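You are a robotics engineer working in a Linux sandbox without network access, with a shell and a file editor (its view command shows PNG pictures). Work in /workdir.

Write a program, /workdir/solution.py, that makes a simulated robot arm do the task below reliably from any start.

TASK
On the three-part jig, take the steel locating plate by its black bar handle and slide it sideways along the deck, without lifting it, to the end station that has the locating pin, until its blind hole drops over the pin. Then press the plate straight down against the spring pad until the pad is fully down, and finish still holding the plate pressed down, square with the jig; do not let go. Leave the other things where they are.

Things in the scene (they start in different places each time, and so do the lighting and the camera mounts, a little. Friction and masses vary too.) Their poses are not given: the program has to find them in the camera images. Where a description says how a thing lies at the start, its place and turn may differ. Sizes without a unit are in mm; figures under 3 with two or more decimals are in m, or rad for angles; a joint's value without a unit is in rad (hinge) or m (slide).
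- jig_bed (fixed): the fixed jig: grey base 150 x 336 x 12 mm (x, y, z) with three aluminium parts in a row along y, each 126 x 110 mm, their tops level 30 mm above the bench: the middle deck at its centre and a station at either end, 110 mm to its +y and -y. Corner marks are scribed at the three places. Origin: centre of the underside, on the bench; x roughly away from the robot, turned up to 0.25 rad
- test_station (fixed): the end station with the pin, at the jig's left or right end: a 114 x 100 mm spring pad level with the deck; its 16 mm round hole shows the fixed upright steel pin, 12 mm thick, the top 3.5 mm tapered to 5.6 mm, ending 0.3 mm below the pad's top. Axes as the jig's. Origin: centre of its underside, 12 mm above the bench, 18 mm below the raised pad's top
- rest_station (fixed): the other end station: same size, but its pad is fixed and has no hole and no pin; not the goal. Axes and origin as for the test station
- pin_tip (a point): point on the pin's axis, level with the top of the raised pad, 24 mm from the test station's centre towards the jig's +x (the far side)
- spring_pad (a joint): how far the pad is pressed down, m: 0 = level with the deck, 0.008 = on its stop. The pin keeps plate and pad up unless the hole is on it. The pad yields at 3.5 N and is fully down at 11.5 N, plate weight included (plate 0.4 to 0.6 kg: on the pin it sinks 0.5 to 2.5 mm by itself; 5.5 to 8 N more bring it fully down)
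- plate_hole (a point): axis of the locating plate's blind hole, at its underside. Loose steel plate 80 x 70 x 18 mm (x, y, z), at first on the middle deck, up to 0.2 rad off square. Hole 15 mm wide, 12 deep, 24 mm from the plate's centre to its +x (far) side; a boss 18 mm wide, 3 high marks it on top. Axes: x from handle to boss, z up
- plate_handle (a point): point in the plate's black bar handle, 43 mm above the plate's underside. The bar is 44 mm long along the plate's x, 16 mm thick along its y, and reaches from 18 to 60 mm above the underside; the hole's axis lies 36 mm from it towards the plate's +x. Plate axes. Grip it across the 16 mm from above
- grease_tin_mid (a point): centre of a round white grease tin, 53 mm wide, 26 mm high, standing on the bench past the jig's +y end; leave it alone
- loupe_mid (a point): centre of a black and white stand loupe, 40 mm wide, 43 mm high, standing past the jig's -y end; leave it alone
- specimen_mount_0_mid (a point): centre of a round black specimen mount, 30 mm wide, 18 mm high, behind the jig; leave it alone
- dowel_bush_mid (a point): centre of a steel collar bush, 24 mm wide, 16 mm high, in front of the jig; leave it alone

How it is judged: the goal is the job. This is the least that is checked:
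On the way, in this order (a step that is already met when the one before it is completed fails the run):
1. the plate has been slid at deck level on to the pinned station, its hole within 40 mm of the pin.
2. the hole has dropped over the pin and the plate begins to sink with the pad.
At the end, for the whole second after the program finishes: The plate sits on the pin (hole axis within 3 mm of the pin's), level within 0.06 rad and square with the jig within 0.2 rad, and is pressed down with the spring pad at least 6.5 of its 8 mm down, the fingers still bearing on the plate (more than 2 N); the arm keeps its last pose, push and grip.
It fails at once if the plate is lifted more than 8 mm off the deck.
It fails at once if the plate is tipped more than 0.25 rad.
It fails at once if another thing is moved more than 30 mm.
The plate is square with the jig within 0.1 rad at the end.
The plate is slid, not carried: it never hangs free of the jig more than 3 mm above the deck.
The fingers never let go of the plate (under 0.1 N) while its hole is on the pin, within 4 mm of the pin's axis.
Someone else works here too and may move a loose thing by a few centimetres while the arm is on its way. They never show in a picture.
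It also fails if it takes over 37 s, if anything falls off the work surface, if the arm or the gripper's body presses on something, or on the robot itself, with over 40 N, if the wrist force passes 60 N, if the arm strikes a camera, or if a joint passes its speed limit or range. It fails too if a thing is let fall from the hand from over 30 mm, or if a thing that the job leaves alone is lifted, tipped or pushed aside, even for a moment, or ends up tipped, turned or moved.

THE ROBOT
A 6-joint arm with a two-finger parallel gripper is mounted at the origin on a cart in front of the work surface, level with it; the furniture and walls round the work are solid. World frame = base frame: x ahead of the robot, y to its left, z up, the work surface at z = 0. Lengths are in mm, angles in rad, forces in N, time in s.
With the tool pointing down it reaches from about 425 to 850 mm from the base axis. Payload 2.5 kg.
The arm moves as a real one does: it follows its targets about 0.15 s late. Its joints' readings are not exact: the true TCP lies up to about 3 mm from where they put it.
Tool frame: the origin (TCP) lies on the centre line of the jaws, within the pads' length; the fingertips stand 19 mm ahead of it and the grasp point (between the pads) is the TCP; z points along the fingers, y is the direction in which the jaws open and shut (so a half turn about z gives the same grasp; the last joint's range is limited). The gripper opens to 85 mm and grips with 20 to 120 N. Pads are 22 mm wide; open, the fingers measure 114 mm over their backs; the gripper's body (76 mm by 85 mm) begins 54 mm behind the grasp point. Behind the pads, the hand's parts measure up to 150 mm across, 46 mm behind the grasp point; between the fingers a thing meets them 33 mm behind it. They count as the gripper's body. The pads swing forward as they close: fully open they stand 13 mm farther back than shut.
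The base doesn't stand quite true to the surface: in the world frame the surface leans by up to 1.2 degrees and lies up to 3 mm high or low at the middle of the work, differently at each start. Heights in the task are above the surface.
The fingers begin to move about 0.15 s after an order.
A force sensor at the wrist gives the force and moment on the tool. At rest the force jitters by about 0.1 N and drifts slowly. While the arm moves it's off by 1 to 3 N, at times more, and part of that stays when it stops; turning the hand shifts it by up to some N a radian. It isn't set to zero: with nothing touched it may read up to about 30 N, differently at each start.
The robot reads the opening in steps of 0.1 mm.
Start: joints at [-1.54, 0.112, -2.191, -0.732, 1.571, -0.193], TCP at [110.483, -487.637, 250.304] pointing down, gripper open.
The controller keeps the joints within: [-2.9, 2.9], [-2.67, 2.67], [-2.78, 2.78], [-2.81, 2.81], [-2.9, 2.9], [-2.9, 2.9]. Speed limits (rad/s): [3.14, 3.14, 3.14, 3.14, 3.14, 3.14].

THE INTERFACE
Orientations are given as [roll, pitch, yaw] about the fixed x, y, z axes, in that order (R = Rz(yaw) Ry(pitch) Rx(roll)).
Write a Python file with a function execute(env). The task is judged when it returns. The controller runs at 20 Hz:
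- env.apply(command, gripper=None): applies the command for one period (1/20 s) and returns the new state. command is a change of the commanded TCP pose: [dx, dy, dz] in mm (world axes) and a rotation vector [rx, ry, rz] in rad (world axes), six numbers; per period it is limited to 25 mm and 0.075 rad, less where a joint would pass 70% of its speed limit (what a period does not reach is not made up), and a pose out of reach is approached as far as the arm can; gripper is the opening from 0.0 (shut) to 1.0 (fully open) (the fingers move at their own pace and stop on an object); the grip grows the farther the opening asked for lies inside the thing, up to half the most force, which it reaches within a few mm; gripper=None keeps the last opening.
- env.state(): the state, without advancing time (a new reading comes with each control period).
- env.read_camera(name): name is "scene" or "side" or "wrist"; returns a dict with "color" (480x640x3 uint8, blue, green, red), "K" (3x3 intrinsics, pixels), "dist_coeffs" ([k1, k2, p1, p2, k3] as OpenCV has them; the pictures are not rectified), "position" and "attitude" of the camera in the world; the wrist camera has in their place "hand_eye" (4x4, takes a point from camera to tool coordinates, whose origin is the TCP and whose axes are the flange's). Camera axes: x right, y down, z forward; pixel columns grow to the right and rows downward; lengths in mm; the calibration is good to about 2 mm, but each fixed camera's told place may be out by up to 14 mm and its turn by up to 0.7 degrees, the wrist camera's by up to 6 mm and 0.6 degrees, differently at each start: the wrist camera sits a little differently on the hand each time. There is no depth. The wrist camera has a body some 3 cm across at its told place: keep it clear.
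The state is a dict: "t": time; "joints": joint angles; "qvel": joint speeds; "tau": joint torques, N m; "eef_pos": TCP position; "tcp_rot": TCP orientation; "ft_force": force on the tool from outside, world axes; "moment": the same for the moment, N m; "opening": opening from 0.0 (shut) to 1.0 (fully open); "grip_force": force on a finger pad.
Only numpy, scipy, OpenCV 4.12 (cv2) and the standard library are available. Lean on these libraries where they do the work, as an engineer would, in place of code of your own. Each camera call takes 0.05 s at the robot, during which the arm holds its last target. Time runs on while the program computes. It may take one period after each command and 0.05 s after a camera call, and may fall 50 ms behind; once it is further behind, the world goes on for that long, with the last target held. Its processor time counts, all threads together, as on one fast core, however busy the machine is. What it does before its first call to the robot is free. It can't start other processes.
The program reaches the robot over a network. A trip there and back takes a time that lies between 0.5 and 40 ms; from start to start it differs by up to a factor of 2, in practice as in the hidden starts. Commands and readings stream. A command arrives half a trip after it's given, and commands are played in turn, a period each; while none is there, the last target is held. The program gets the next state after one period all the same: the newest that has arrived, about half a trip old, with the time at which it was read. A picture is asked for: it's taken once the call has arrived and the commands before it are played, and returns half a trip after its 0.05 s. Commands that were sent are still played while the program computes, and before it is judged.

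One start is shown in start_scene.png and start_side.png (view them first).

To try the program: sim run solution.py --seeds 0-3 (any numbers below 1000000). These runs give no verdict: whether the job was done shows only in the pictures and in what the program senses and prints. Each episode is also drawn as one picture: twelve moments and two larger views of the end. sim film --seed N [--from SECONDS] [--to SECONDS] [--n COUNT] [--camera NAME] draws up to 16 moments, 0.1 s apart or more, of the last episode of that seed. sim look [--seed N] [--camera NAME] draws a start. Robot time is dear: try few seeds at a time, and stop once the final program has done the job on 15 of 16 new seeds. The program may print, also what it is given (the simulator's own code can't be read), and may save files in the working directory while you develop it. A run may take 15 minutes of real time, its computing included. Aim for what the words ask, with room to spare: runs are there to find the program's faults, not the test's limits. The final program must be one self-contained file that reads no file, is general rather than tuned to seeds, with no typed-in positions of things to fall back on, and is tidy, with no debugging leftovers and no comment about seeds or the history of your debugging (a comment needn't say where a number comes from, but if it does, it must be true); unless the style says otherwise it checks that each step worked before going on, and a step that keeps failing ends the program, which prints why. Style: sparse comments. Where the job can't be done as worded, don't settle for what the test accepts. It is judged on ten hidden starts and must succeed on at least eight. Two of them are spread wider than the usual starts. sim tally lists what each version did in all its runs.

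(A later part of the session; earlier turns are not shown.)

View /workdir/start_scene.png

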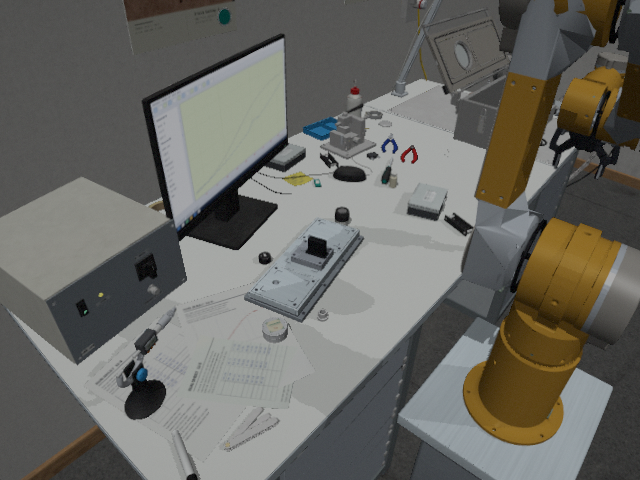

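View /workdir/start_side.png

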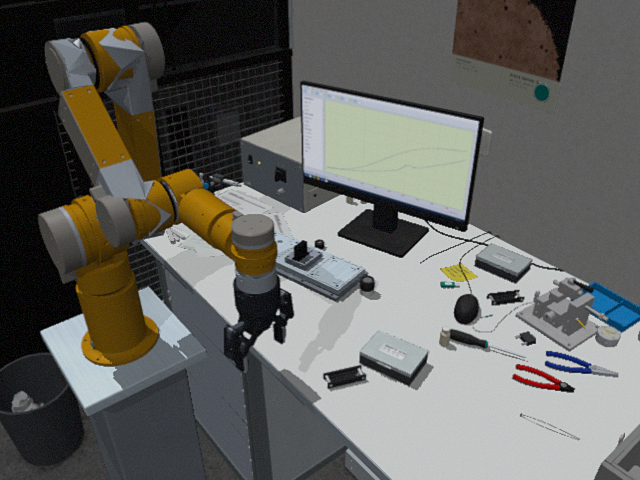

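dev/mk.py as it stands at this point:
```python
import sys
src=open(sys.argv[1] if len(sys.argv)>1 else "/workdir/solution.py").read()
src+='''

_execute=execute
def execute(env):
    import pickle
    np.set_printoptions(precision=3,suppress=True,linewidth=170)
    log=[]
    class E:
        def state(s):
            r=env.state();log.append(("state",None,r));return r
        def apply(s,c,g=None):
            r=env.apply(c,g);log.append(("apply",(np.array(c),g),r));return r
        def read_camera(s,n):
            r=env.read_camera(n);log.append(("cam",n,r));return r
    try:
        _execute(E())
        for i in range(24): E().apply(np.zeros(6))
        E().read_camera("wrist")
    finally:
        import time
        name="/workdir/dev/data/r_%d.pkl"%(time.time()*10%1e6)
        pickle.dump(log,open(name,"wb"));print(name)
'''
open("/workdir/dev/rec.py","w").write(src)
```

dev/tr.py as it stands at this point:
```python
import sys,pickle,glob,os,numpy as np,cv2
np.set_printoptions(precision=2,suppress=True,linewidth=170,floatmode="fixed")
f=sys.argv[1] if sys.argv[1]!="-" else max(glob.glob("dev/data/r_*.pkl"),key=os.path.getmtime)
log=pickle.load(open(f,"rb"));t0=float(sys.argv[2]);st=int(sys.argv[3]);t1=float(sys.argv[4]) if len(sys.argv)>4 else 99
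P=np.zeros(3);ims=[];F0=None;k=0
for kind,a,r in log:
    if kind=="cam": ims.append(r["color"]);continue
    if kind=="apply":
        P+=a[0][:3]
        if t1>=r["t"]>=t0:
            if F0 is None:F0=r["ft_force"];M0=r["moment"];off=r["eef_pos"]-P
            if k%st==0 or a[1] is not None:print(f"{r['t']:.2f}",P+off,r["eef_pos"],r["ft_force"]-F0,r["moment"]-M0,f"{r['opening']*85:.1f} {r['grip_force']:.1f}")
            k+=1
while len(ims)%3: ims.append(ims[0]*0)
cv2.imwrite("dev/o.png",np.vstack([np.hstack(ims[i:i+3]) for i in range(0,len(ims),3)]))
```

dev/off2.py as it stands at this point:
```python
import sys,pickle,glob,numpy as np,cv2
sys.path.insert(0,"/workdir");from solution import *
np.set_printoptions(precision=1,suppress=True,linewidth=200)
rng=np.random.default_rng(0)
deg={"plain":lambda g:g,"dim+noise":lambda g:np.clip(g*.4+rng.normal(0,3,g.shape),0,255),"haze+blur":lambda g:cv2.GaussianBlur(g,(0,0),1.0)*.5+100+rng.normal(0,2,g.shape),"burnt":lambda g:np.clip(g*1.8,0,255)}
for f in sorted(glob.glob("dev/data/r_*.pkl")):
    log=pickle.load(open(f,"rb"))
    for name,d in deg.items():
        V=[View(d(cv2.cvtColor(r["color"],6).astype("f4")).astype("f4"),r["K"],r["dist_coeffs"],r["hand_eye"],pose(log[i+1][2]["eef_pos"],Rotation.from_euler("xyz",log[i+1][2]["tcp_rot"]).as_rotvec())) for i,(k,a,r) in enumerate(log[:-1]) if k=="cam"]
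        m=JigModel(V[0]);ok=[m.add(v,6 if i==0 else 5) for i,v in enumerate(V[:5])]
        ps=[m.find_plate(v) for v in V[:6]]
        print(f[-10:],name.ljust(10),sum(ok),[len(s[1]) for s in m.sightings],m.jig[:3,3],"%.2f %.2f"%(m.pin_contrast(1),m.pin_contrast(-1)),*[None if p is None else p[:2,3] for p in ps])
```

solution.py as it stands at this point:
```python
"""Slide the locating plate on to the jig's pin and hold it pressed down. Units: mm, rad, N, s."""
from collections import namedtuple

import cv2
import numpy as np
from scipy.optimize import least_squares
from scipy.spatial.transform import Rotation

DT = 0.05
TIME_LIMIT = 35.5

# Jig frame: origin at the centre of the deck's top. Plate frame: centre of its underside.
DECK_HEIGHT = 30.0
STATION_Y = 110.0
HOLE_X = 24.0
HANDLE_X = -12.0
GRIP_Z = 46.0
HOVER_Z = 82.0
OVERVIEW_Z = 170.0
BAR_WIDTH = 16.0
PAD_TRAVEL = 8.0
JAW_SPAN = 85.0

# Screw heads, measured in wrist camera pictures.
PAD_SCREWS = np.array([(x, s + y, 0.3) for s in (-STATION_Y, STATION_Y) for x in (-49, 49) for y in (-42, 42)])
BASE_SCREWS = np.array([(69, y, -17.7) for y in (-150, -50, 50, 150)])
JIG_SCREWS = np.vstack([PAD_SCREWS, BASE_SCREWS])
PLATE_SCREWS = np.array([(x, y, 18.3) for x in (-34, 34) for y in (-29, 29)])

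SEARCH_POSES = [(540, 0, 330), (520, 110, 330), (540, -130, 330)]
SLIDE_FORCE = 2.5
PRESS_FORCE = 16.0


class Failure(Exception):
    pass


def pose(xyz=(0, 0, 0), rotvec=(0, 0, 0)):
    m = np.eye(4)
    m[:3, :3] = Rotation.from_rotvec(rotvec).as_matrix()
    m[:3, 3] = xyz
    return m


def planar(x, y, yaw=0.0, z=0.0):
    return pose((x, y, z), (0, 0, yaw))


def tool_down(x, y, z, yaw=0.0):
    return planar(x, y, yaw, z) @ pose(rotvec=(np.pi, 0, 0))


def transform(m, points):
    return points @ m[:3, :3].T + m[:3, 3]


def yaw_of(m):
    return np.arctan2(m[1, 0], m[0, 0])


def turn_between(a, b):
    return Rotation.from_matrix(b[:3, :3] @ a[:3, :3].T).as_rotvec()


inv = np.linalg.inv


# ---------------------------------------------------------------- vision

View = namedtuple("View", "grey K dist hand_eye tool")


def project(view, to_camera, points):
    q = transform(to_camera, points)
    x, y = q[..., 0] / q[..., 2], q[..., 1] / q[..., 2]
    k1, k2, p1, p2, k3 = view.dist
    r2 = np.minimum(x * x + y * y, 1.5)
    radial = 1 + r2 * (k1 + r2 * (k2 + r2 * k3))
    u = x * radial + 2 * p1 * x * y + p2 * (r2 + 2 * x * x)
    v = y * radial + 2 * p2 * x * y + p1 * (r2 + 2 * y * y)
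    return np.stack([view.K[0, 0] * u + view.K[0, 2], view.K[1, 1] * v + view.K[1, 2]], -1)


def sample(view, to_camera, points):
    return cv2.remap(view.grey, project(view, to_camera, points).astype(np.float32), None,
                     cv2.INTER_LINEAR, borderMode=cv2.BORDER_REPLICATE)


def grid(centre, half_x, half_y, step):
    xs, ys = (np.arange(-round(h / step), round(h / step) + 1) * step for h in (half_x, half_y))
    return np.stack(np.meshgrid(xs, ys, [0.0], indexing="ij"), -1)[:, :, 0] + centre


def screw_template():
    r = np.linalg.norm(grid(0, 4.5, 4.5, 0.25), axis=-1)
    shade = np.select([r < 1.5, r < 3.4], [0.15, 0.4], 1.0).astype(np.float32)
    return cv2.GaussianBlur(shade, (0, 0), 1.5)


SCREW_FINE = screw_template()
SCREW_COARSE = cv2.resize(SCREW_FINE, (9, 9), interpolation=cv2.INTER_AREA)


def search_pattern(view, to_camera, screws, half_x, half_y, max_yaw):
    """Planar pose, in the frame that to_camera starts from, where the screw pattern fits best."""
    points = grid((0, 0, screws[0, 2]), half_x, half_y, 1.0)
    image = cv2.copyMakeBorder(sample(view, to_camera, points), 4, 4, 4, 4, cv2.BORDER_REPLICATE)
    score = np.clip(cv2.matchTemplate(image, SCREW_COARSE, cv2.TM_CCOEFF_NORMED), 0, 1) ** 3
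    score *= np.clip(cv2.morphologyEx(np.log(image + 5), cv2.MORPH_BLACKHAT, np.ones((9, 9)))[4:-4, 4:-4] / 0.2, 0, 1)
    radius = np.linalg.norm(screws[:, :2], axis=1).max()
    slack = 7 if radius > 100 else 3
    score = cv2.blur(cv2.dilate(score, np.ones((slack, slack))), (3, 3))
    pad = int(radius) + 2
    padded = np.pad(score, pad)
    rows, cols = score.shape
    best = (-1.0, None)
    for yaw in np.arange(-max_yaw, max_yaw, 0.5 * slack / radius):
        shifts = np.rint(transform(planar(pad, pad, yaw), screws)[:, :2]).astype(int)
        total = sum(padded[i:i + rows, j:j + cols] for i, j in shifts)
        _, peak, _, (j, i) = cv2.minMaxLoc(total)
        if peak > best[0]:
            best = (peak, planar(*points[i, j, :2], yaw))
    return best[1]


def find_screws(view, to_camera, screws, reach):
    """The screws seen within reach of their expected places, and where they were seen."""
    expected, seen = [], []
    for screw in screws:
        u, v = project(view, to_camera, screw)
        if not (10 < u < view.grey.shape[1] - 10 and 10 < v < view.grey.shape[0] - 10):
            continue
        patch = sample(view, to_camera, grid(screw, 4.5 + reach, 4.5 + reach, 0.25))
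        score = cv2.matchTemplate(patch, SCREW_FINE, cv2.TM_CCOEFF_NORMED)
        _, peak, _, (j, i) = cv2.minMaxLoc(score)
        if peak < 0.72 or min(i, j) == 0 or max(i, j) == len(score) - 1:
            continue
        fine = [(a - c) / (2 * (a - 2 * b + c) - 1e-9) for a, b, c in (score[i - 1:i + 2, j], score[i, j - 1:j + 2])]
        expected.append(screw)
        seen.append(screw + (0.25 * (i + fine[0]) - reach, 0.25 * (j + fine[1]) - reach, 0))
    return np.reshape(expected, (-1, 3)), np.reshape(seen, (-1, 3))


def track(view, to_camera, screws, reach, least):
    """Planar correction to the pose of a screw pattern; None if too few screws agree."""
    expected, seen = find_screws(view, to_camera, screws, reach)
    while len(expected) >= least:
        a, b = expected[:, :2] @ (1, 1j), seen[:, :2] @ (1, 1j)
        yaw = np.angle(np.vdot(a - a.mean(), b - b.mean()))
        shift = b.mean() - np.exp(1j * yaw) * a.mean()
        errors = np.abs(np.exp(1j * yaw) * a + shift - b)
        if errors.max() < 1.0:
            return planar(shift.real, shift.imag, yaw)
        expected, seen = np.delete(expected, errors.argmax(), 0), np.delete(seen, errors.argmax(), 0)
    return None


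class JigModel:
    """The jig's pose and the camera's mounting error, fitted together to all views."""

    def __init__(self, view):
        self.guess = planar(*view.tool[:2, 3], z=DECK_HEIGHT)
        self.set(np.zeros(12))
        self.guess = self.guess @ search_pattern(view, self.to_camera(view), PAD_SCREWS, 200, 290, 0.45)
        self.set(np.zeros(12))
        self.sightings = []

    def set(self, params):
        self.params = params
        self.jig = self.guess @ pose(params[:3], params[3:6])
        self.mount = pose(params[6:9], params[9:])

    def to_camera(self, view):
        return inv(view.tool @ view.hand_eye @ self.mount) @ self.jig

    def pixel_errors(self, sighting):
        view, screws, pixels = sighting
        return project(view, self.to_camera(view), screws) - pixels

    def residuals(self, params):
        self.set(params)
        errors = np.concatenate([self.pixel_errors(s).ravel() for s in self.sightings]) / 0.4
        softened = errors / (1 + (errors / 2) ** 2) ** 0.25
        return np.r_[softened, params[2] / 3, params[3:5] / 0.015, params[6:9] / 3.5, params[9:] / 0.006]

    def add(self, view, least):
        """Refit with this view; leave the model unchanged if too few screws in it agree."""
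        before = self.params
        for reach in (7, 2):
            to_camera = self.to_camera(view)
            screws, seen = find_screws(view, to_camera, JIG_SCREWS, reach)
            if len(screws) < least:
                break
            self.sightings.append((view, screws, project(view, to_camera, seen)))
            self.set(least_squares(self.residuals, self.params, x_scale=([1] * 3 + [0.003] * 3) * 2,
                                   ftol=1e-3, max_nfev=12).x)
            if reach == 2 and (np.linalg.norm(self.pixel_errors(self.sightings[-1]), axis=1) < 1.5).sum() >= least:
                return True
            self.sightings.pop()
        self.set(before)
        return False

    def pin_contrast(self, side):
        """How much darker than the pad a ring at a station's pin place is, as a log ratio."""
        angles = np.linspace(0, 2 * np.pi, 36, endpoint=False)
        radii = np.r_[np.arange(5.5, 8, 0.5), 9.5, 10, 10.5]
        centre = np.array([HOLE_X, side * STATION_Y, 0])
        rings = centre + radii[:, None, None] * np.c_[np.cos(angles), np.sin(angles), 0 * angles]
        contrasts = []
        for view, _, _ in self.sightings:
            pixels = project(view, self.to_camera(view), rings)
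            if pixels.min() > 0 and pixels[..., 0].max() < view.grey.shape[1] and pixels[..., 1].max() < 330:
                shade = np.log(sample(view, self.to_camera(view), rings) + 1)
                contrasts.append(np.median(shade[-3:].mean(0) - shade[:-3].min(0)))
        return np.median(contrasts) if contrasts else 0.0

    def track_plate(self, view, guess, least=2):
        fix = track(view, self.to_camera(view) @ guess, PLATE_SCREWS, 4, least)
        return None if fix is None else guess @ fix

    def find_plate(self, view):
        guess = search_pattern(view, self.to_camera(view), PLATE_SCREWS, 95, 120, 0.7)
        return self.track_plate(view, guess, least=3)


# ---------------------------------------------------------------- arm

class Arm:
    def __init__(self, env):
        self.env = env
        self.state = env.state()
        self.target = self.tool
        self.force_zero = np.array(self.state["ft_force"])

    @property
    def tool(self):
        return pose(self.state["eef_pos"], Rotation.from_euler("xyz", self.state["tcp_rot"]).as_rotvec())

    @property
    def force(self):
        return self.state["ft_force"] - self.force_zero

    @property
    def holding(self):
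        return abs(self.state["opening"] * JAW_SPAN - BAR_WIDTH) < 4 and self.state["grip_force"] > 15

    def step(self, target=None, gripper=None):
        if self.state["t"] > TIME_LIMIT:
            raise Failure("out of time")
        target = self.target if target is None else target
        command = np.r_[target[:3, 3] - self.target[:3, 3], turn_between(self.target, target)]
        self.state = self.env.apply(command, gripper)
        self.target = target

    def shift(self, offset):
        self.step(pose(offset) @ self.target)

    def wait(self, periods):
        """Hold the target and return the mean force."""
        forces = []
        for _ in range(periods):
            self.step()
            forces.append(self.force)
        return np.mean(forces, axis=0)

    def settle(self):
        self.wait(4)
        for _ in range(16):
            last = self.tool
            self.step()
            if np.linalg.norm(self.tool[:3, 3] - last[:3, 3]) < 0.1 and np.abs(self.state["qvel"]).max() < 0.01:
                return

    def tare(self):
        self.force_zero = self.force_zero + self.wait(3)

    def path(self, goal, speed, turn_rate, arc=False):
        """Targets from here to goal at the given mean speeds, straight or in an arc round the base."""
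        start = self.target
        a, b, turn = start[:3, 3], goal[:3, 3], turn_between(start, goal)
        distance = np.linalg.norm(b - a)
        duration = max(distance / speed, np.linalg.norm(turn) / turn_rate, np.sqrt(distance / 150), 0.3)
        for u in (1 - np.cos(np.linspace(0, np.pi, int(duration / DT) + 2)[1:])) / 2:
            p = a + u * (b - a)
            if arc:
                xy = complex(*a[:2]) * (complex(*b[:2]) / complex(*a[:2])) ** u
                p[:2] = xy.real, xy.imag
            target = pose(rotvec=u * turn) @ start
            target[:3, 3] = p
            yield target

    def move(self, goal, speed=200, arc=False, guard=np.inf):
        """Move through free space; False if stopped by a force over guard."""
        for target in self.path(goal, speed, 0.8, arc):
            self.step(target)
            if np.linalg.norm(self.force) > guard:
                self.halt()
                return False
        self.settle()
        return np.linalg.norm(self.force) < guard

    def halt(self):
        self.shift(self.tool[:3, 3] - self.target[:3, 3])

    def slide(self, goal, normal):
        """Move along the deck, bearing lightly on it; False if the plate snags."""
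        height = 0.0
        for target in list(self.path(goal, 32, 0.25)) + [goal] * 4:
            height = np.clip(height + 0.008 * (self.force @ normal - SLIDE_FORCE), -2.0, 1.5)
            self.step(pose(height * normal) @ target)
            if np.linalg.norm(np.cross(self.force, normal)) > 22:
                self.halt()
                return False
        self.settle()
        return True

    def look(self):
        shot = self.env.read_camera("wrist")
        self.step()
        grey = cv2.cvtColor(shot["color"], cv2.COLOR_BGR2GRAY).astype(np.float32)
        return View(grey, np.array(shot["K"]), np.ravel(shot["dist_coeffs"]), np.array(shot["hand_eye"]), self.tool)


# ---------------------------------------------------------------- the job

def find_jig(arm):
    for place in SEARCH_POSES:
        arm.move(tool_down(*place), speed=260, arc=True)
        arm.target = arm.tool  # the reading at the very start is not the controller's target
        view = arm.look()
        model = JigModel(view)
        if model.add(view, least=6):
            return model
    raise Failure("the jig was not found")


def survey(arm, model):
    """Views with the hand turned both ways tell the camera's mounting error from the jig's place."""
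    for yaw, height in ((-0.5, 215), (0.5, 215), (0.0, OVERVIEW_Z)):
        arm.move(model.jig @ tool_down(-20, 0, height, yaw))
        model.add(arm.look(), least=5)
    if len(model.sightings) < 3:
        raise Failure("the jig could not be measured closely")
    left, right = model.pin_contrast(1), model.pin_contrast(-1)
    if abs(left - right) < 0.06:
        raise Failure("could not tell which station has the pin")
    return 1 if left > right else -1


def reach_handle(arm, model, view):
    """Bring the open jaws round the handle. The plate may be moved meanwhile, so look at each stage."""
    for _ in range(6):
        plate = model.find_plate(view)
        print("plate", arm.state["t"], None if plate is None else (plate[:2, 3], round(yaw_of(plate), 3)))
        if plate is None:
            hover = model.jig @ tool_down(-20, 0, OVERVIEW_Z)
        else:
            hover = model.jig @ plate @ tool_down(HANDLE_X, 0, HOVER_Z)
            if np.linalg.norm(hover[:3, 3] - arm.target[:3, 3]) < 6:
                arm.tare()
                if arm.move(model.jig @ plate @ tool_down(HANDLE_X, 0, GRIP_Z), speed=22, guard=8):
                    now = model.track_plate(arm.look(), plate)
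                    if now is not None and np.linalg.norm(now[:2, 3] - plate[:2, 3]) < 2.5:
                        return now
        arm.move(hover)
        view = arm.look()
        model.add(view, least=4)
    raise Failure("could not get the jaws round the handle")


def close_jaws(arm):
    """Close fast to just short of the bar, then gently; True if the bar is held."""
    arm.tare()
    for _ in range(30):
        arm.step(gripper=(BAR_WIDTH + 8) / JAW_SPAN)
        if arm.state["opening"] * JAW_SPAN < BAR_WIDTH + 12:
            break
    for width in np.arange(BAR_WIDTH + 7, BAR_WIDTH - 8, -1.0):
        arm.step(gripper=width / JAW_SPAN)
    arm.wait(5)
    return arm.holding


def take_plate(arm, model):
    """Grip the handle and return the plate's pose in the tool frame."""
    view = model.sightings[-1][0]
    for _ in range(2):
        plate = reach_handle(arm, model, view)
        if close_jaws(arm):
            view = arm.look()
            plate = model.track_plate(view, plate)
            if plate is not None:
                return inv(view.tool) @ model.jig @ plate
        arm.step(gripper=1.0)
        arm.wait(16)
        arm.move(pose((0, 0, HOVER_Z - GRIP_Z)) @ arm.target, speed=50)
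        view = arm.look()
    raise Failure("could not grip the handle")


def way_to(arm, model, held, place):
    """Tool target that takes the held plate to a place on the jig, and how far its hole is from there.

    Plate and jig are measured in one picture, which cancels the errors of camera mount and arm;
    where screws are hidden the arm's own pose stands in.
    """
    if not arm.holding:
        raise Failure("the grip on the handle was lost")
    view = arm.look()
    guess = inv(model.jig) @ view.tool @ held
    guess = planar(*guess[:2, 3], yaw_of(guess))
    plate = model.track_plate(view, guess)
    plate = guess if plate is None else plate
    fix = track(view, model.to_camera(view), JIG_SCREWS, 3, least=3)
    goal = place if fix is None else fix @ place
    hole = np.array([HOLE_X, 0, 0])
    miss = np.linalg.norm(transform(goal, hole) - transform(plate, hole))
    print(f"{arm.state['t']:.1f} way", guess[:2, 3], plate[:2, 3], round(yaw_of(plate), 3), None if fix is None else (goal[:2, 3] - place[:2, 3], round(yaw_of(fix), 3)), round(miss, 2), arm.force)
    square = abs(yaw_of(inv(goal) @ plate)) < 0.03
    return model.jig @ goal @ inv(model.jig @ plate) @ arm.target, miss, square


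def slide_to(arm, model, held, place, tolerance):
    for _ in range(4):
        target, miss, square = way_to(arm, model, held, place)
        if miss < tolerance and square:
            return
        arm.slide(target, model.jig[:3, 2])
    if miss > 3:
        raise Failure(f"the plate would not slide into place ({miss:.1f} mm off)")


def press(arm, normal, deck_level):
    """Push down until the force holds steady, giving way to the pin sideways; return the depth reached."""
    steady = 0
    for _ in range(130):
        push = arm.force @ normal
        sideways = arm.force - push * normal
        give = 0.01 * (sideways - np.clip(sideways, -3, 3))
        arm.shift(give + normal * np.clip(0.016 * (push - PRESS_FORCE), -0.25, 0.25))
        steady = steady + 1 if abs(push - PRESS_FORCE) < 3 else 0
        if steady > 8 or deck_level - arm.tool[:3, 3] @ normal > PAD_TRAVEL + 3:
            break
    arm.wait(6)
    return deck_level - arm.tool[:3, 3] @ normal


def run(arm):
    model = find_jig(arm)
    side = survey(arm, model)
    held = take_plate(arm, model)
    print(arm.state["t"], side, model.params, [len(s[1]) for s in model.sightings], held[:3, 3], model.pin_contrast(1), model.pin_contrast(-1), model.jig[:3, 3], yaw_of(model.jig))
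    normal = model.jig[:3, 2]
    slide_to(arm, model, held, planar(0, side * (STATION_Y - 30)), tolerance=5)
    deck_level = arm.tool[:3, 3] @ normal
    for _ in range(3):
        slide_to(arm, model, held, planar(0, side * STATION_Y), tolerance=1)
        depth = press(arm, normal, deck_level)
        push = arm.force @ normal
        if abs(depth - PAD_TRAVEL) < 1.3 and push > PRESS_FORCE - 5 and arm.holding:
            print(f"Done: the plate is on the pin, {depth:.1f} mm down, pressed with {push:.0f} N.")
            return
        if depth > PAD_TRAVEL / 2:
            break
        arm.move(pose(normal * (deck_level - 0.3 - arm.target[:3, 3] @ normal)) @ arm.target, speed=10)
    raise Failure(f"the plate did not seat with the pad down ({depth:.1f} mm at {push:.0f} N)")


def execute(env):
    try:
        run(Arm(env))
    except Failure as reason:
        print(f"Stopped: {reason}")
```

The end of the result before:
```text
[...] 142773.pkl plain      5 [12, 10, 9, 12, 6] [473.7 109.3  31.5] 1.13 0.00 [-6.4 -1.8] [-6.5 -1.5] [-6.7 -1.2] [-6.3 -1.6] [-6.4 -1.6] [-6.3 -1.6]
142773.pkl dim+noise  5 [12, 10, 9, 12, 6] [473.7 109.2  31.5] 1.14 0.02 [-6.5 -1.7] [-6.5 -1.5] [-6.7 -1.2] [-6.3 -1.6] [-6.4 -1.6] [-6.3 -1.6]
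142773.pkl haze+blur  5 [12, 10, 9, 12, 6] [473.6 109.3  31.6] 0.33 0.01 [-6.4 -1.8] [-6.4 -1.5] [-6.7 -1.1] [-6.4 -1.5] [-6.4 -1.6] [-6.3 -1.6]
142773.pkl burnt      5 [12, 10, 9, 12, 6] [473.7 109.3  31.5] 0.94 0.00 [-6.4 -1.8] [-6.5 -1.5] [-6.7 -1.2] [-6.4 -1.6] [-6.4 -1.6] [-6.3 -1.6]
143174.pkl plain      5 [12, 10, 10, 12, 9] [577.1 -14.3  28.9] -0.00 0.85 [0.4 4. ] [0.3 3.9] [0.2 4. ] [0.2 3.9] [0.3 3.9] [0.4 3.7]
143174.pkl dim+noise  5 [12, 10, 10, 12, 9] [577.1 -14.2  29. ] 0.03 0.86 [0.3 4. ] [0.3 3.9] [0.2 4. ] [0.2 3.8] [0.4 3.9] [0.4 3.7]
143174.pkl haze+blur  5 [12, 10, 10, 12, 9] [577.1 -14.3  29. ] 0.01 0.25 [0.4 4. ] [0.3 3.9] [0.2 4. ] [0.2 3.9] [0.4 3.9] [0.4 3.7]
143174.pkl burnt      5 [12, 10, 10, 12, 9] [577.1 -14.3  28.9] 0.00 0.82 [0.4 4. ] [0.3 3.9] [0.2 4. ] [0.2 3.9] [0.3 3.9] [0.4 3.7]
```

```bash
cd /workdir; python3 - <<'E'
import re
s=open("solution.py").read()
s="".join(l for l in s.splitlines(True) if not re.match(r'\s*print\(("plate"|arm\.state|f"\{arm\.state)',l))
def rep(a,b):
    global s
    assert s.count(a)==1,a
    s=s.replace(a,b)
rep('''        self.settle()
        return np.linalg.norm(self.force) < guard
''','''        self.settle()
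        self.target = self.tool  # commands are relative, so keep the two from drifting apart
        return np.linalg.norm(self.force) < guard
''')
rep("        arm.target = arm.tool  # the reading at the very start is not the controller's target\n","")
rep('''def survey(arm, model):''','''def viewpoint(model, height, yaw=0.0):
    """Tool pose over the jig, within reach and with the camera clear of what stands behind it."""
    tool = model.jig @ tool_down(-20, 0, height, yaw)
    tool[0, 3] = np.clip(tool[0, 3], *VIEW_X_RANGE)
    return tool


def survey(arm, model):''')
rep('''"""Views with the hand turned both ways tell the camera's mounting error from the jig's place."""''','''"""Measure the jig, with the hand turned both ways to reveal the camera mount; return the pin's side."""''')
rep("model.jig @ tool_down(-20, 0, height, yaw))","viewpoint(model, height, yaw))")
rep("model.jig @ tool_down(-20, 0, OVERVIEW_Z)","viewpoint(model, OVERVIEW_Z)")
rep("SEARCH_POSES = [(540, 0, 330), (520, 110, 330), (540, -130, 330)]","SEARCH_POSES = [(540, 0, 330), (500, 120, 330), (540, -130, 330)]\nVIEW_X_RANGE = (445, 570)")
rep('''    """Tool target that takes the held plate to a place on the jig, and how far its hole is from there.
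''','''    """Tool target that takes the held plate to a place on the jig, and the present hole and yaw errors.
''')
rep('''    square = abs(yaw_of(inv(goal) @ plate)) < 0.03
    return model.jig @ goal @ inv(model.jig @ plate) @ arm.target, miss, square
''','''    skew = abs(yaw_of(inv(goal) @ plate))
    return model.jig @ goal @ inv(model.jig @ plate) @ arm.target, miss, skew
''')
rep('''    for _ in range(4):
        target, miss, square = way_to(arm, model, held, place)
        if miss < tolerance and square:
            return
        arm.slide(target, model.jig[:3, 2])
    if miss > 3:
        raise Failure(f"the plate would not slide into place ({miss:.1f} mm off)")
''','''    target, miss, skew = way_to(arm, model, held, place)
    for _ in range(4):
        if miss < tolerance and skew < 0.03:
            return
        arm.slide(target, model.jig[:3, 2])
        target, miss, skew = way_to(arm, model, held, place)
    if miss > tolerance + 1.5 or skew > 0.06:
        raise Failure(f"the plate would not slide into place ({miss:.1f} mm and {skew:.2f} rad off)")
''')
rep('''bearing lightly on it; False if the plate snags."""''','''bearing lightly on it; stop short if the plate snags."""''')
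rep('''                self.halt()
                return False
        self.settle()
        return True
''','''                self.halt()
                break
        self.settle()
''')
rep('''    slide_to(arm, model, held, planar(0, side * (STATION_Y - 30)), tolerance=5)
''','''    # 30 mm short of the pin the plate still rests on fixed metal, which gives the deck's level.
    slide_to(arm, model, held, planar(0, side * (STATION_Y - 30)), tolerance=5)
''')
rep("pixels[..., 1].max() < 330","pixels[..., 1].max() < FINGER_ROW")
rep("SLIDE_FORCE = 2.5","FINGER_ROW = 330  # the open fingers hide things below this row of the picture\nSLIDE_FORCE = 2.5")
rep("inv = np.linalg.inv\n\n\n","")
rep("from scipy.optimize","from numpy.linalg import inv\nfrom scipy.optimize")
open("solution.py","w").write(s)
inj_a='''
_take=take_plate
def take_plate(arm,model):
    stale=model.sightings[-1]
    held=_take(arm,model)
    slide_to(arm,model,held,planar(-24,38,-0.3),5)
    arm.step(gripper=1.0);arm.wait(12)
    arm.move(pose((0,0,40))@arm.target)
    model.sightings.append(stale)
    f=model.find_plate
    def fp(v):
        p=f(v);print("plate",arm.state["t"],None if p is None else (p[:2,3],yaw_of(p)));return p
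    model.find_plate=fp
    return _take(arm,model)
'''
inj_b='''
_slide_to=slide_to;_n=[0];_press=press
def slide_to(arm,model,held,place,tolerance):
    _n[0]+=1
    if _n[0]==2: place=place@planar(5,5)
    _slide_to(arm,model,held,place,tolerance)
def press(arm,n,d):
    r=_press(arm,n,d);print("press",arm.state["t"],r,arm.force);return r
'''
open("dev/ia.py","w").write(s+inj_a);open("dev/ib.py","w").write(s+inj_b)
E
python3 dev/mk.py dev/ia.py; sim run dev/rec.py --seeds 3; python3 dev/tr.py - 99 3; cp dev/o.png dev/oa.png
python3 dev/mk.py dev/ib.py; sim run dev/rec.py --seeds 6; python3 dev/tr.py - 18 4
```

View /workdir/dev/oa.png

```text
seed 3: ran (36.75 s)
  peaks (forces smoothed over 0.04 s; joint_speed as a share of its limit): {'wrist_N': 17.16, 'joint_speed': 0.39}
  printed:
    plate 19.9333 (array([ 0.296, -1.748]), np.float64(0.09511180559936556))
    plate 21.1333 (array([-24.883,  38.253]), np.float64(-0.299333760004174))
    plate 22.425 (array([-24.619,  38.495]), np.float64(-0.3017185739403936))
    Done: the plate is on the pin, 8.0 mm down, pressed with 16 N.
    /workdir/dev/data/r_144764.pkl
seed 3 drawn, picture: /workdir/pics/film_13_3.png
1 run
seed 6: ran (27.58 s)
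  peaks (forces smoothed over 0.04 s; joint_speed as a share of its limit): {'wrist_N': 16.19, 'joint_speed': 0.39}
  printed:
    press 20.0333 0.86359917940446 [-3.13  -0.305 15.611]
    press 24.975 8.122570306664926 [-2.818  0.546 15.706]
    Done: the plate is on the pin, 8.1 mm down, pressed with 16 N.
    /workdir/dev/data/r_145307.pkl
seed 6 drawn, picture: /workdir/pics/film_14_6.png
1 run
18.03 [481.59  37.70  79.93] [481.59  37.70  79.93] [0.00 0.00 0.00] [0.00 0.00 0.00] 15.1 59.0
18.23 [482.14  40.22  79.83] [482.82  43.95  79.68] [-0.50 -0.53  0.92] [-0.02  0.05 -0.01] 15.1 59.1
18.43 [482.14  40.22  79.78] [483.54  45.97  79.82] [-0.37 -0.74  2.61] [-0.12  0.03 -0.00] 15.1 59.2
18.63 [482.14  40.22  79.78] [483.57  46.10  79.77] [-0.56 -1.08  3.95] [-0.18  0.03 -0.01] 15.1 59.5
18.93 [482.14  40.22  79.40] [483.58  46.21  79.72] [-0.57 -1.42  5.04] [-0.26 -0.00 -0.01] 15.1 59.7
19.13 [482.13  40.23  78.80] [483.69  46.30  79.54] [-2.70 -0.93 12.13] [-0.21  0.33 -0.02] 15.1 60.8
19.33 [482.12  40.23  78.57] [484.07  46.44  79.46] [-3.10 -0.44 14.23] [-0.13  0.42 -0.02] 15.1 61.1
19.53 [482.12  40.23  78.44] [484.29  46.48  79.46] [-3.29 -0.35 15.14] [-0.11  0.42 -0.02] 15.1 61.2
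19.73 [482.11  40.23  78.36] [484.36  46.50  79.43] [-3.69 -0.25 16.09] [-0.10  0.53 -0.02] 15.1 61.4
19.93 [482.11  40.23  78.36] [484.39  46.51  79.41] [-3.62 -0.26 16.14] [-0.08  0.49 -0.02] 15.1 61.3
20.13 [482.12  40.23  78.88] [484.41  46.51  79.42] [-3.63 -0.09 16.09] [-0.08  0.50 -0.02] 15.1 61.3
20.33 [482.14  40.22  80.43] [484.39  46.50  79.49] [-0.89 -0.32 11.61] [-0.10 -0.05 -0.03] 15.1 61.0
20.53 [482.14  40.22  80.43] [483.88  46.68  79.71] [ 1.50 -0.15  6.00] [-0.04 -0.51 -0.02] 15.1 60.0
20.82 [480.62  39.04  80.49] [483.84  46.71  79.71] [ 1.81 -0.22  5.85] [-0.04 -0.54 -0.02] 15.1 60.0
21.02 [476.05  35.48  80.64] [481.62  46.10  79.64] [1.75 1.29 5.63] [ 0.17 -0.51  0.00] 15.1 59.8
21.23 [476.05  35.48  80.60] [476.72  43.21  78.90] [0.40 1.43 0.72] [ 0.15 -0.30  0.01] 15.1 59.2
21.43 [476.05  35.48  80.60] [476.68  42.27  79.53] [-0.06  1.33  0.26] [ 0.28 -0.14  0.00] 15.1 59.0
21.62 [476.05  35.48  80.60] [476.82  41.90  79.85] [-0.27  1.17  0.04] [ 0.31 -0.07 -0.00] 15.1 59.0
21.93 [476.03  35.48  79.85] [476.94  41.67  80.06] [-0.47  1.37 -0.25] [ 0.29  0.01 -0.00] 15.1 58.9
22.12 [476.02  35.49  78.85] [477.33  41.47  80.17] [-0.49  0.55 -0.36] [ 0.19  0.04 -0.01] 15.1 59.0
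22.32 [476.01  35.49  77.85] [477.29  41.46  78.87] [0.00 0.58 1.13] [ 0.18 -0.10 -0.04] 15.1 59.1
22.52 [475.99  35.49  76.88] [477.22  41.45  77.69] [0.84 0.48 2.28] [ 0.17 -0.22 -0.04] 15.1 59.3
22.73 [475.98  35.49  75.98] [477.19  41.45  76.62] [0.52 0.51 3.16] [ 0.18 -0.14 -0.04] 15.1 59.4
22.93 [475.97  35.50  75.14] [477.19  41.45  75.69] [0.21 0.36 4.12] [ 0.19 -0.08 -0.04] 15.1 59.6
23.12 [475.95  35.50  74.37] [477.18  41.45  74.84] [0.01 0.14 4.90] [ 0.19 -0.04 -0.04] 15.1 59.7
23.32 [475.94  35.50  73.64] [477.17  41.45  74.06] [-0.13 -0.23  5.88] [ 0.13  0.02 -0.03] 15.1 59.8
23.52 [475.93  35.50  72.97] [477.18  41.44  73.38] [-0.73 -0.24  6.60] [ 0.14  0.12 -0.02] 15.1 59.9
23.73 [475.92  35.50  72.35] [477.19  41.45  72.77] [-1.10 -0.45  7.22] [ 0.15  0.21 -0.01] 15.1 60.0
23.93 [475.92  35.50  71.76] [477.28  41.49  72.30] [-1.69  0.07  9.03] [ 0.20  0.38 -0.00] 15.1 60.2
24.12 [475.91  35.51  71.36] [477.74  41.52  72.26] [-2.36  0.20 12.71] [0.26 0.68 0.00] 15.1 60.6
24.32 [475.91  35.51  71.16] [478.07  41.52  72.25] [-2.91  0.46 14.84] [0.31 0.84 0.01] 15.1 60.9
24.52 [475.91  35.51  71.06] [478.22  41.51  72.24] [-3.18  0.51 15.70] [ 0.33  0.92 -0.00] 15.1 61.0
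24.73 [475.90  35.51  71.03] [478.29  41.50  72.22] [-3.33  0.61 16.33] [0.34 0.96 0.00] 15.1 61.1
24.93 [475.90  35.51  71.03] [478.33  41.51  72.23] [-3.27  0.57 16.38] [0.34 0.97 0.00] 15.1 61.1
25.12 [475.90  35.51  71.03] [478.32  41.51  72.23] [-3.22  0.55 16.43] [0.35 0.98 0.01] 15.1 61.1
25.32 [475.90  35.51  71.03] [478.32  41.51  72.22] [-3.33  0.57 16.41] [ 0.34  0.97 -0.00] 15.1 61.1
25.52 [475.90  35.51  71.03] [478.33  41.50  72.24] [-3.24  0.61 16.39] [0.35 0.98 0.00] 15.1 61.1
25.73 [475.90  35.51  71.03] [478.32  41.50  72.23] [-3.25  0.64 16.37] [0.34 0.98 0.01] 15.1 61.1
25.93 [475.90  35.51  71.03] [478.33  41.50  72.22] [-3.27  0.57 16.38] [0.35 0.98 0.00] 15.1 61.1
26.12 [475.90  35.51  71.03] [478.32  41.51  72.23] [-3.24  0.63 16.41] [ 0.35  0.98 -0.00] 15.1 61.1
```

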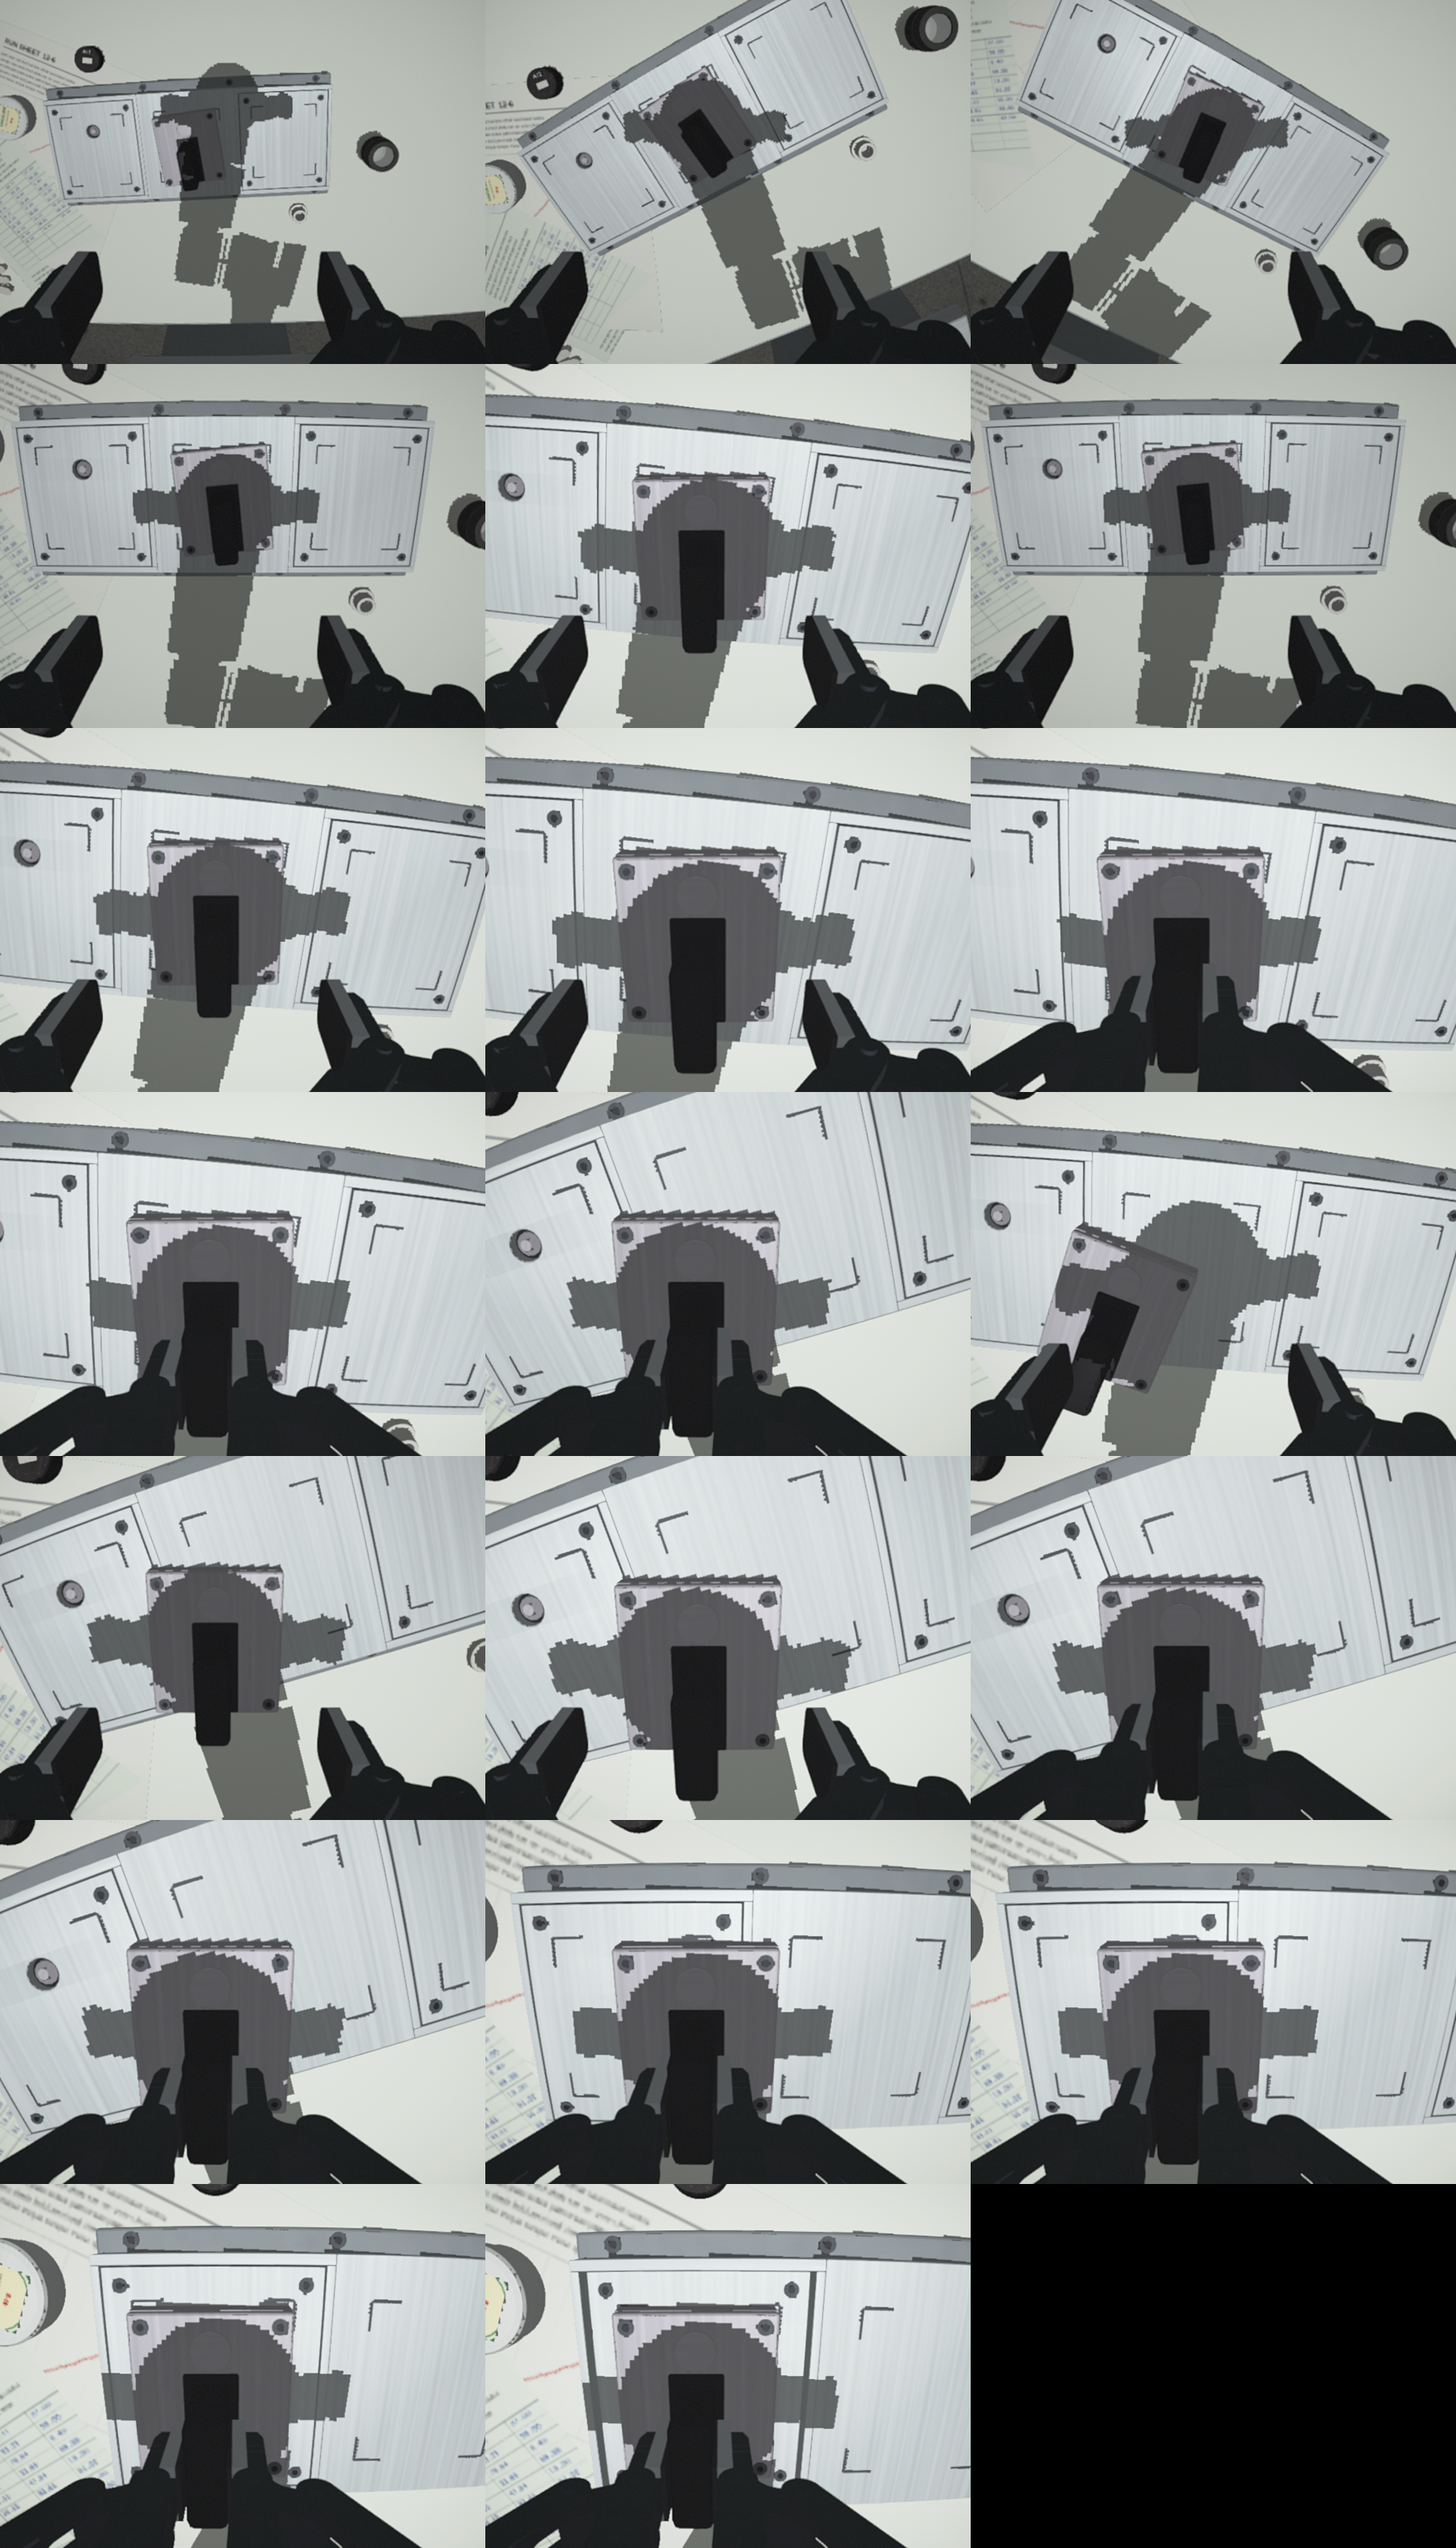

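```bash
cd /workdir; cat > dev/off3.py <<'E'
import sys,pickle,glob,numpy as np,cv2
sys.path.insert(0,"/workdir");from solution import *
np.set_printoptions(precision=2,suppress=True,linewidth=200)
rows=[];S=[]
for f in sorted(glob.glob("dev/data/r_*.pkl")):
    log=pickle.load(open(f,"rb"))
    V=[View(cv2.cvtColor(r["color"],6).astype("f4"),r["K"],r["dist_coeffs"],r["hand_eye"],pose(log[i+1][2]["eef_pos"],Rotation.from_euler("xyz",log[i+1][2]["tcp_rot"]).as_rotvec())) for i,(k,a,r) in enumerate(log[:-1]) if k=="cam"]
    m=JigModel(V[0]);[m.add(v,5) for v in V[:5]]
    ps=[m.find_plate(v) for v in V[1:4]];p=[q for q in ps if q is not None][-1]
    for vi,v in enumerate(V[:8 if "144764" in f else 6]):
        for M,pts,kind in ((m.to_camera(v)@p,PLATE_SCREWS,"P"),(m.to_camera(v),JIG_SCREWS,"J")):
            for s in pts:
                u=project(v,M,s)
                if not(15<u[0]<625 and 15<u[1]<(400 if kind=="P" else 325)):continue
                patch=sample(v,M,grid(s,8.5,8.5,.25))
                sc=cv2.matchTemplate(patch,SCREW_FINE,cv2.TM_CCOEFF_NORMED)
                S.append((sc[12:21,12:21].max(),kind,f[-10:-4],vi,patch))
S.sort(key=lambda x:x[0]);pickle.dump(S,open("dev/data/patches.pkl","wb"))
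print(len(S),np.percentile([s[0] for s in S],[1,2,5,10,25,50]))
ims=[]
for s in S[:40]:
    im=cv2.resize(np.clip(s[4],0,255).astype("u1"),None,fx=2.3,fy=2.3);cv2.putText(im,f"{s[0]:.2f}{s[1]}{s[3]} {s[2][2:]}",(2,12),0,.45,255);ims.append(im)
cv2.imwrite("dev/o.png",np.vstack([np.hstack(ims[i:i+8]) for i in range(0,40,8)]))
E
python3 dev/off3.py
```

View /workdir/dev/o.png

```text
805 [0.69 0.75 0.81 0.86 0.93 0.97]
```

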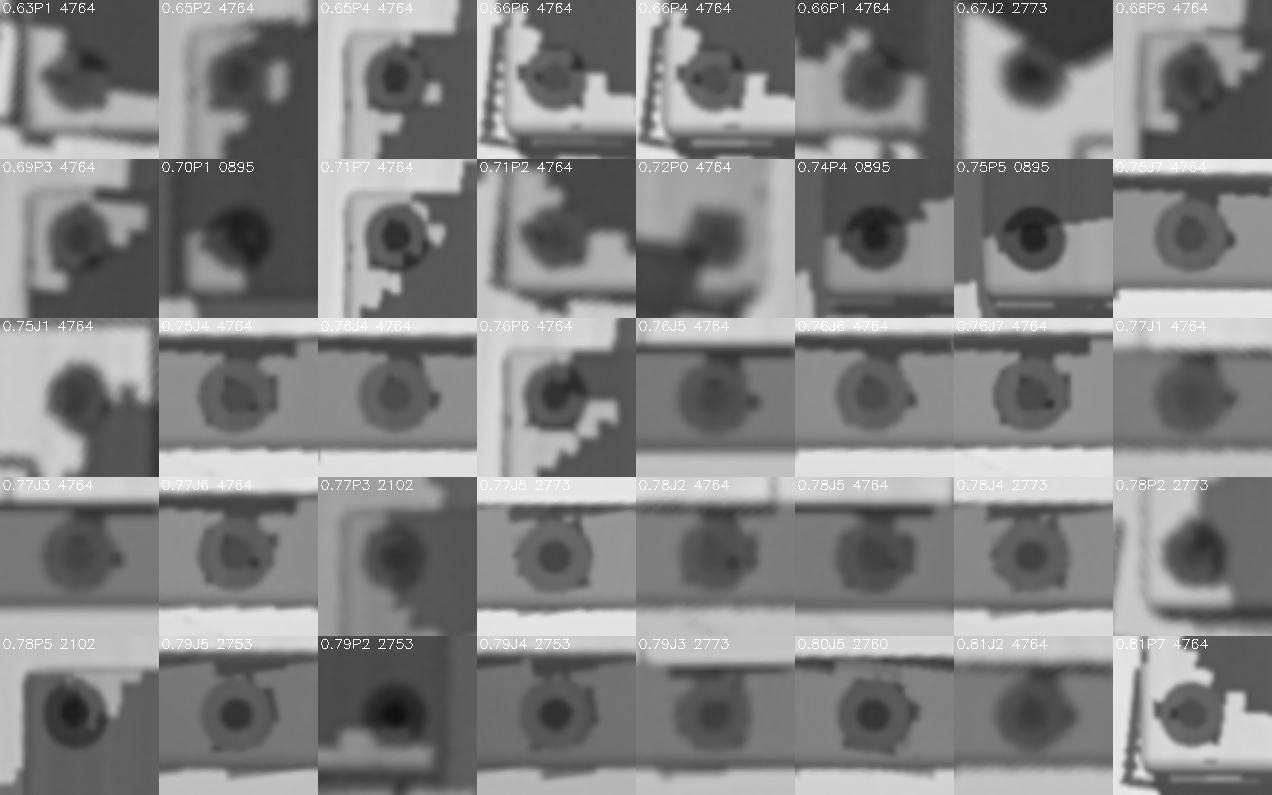

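```bash
cd /workdir; cat > dev/off4.py <<'E'
import sys,pickle,glob,numpy as np,cv2
sys.path.insert(0,"/workdir");from solution import *
np.set_printoptions(precision=2,suppress=True,linewidth=200)
S=pickle.load(open("dev/data/patches.pkl","rb"))
rng=np.random.default_rng(0);N=[]
for f in sorted(glob.glob("dev/data/r_*.pkl")):
    log=pickle.load(open(f,"rb"))
    V=[View(cv2.cvtColor(r["color"],6).astype("f4"),r["K"],r["dist_coeffs"],r["hand_eye"],pose(log[i+1][2]["eef_pos"],Rotation.from_euler("xyz",log[i+1][2]["tcp_rot"]).as_rotvec())) for i,(k,a,r) in enumerate(log[:-1]) if k=="cam"]
    m=JigModel(V[0]);[m.add(v,5) for v in V[:5]];p=m.find_plate(V[3])
    for v in V[3:7]:
        M=m.to_camera(v)@p
        known=np.vstack([project(v,M,PLATE_SCREWS),project(v,m.to_camera(v),JIG_SCREWS)])
        for k in range(100):
            s=np.r_[rng.uniform(-60,60,2),18.3]
            if np.linalg.norm(known-project(v,M,s),axis=1).min()>35:N.append(sample(v,M,grid(s,8.5,8.5,.25)))
disk=cv2.getStructuringElement(cv2.MORPH_ELLIPSE,(33,33))
r=np.linalg.norm(grid(0,4.5,4.5,.25),axis=-1)
mt=lambda p,t,mask=None:cv2.matchTemplate(p,t,cv2.TM_CCOEFF_NORMED,mask=mask)
lg=lambda p:np.log(p+1)
var={"plain":lambda p:mt(p,SCREW_FINE),"log":lambda p:mt(lg(p),lg(SCREW_FINE*100)),"close":lambda p:mt(p/cv2.morphologyEx(p,cv2.MORPH_CLOSE,disk),SCREW_FINE),
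"mask4.3":lambda p:mt(p,SCREW_FINE,(r<4.3).astype("f4")),"logmask":lambda p:mt(lg(p),lg(SCREW_FINE*100),(r<4.3).astype("f4"))}
for n,f in var.items():
    a=[];o=[]
    for s in S:
        sc=f(s[4]);a.append(sc.max());i=np.unravel_index(sc.argmax(),sc.shape);o.append(np.hypot(i[0]-16,i[1]-16)/4)
    b=[]
    for p in N:
        sc=f(p);i=np.unravel_index(sc.argmax(),sc.shape);b.append(sc.max() if 0<min(i) and max(i)<32 else 0)
    print(n.ljust(8),"true",np.percentile(a,[0,.5,1,2,5]),"offs",np.percentile(o,[50,95,99,100]),"bg",np.percentile(b,[80,90,95,99,100]))
E
python3 dev/off4.py
```

```text
plain    true [0.63 0.66 0.69 0.75 0.81] offs [0.   0.35 0.56 1.41] bg [0.42 0.49 0.54 0.63 0.69]
log      true [0.59 0.66 0.69 0.75 0.84] offs [0.   0.35 0.7  1.35] bg [0.42 0.48 0.54 0.62 0.72]
close    true [0.73 0.74 0.75 0.77 0.85] offs [0.   0.35 0.56 0.9 ] bg [0.43 0.52 0.58 0.66 0.75]
mask4.3  true [0.61 0.71 0.72 0.74 0.8 ] offs [0.   0.47 0.75 1.35] bg [0.42 0.47 0.51 0.57 0.64]
logmask  true [0.6  0.66 0.74 0.76 0.84] offs [0.   0.47 0.74 2.66] bg [nan nan nan nan nan]
numpy/lib/_function_base_impl.py:4671: RuntimeWarning: invalid value encountered in subtract
  diff_b_a = subtract(b, a)
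```

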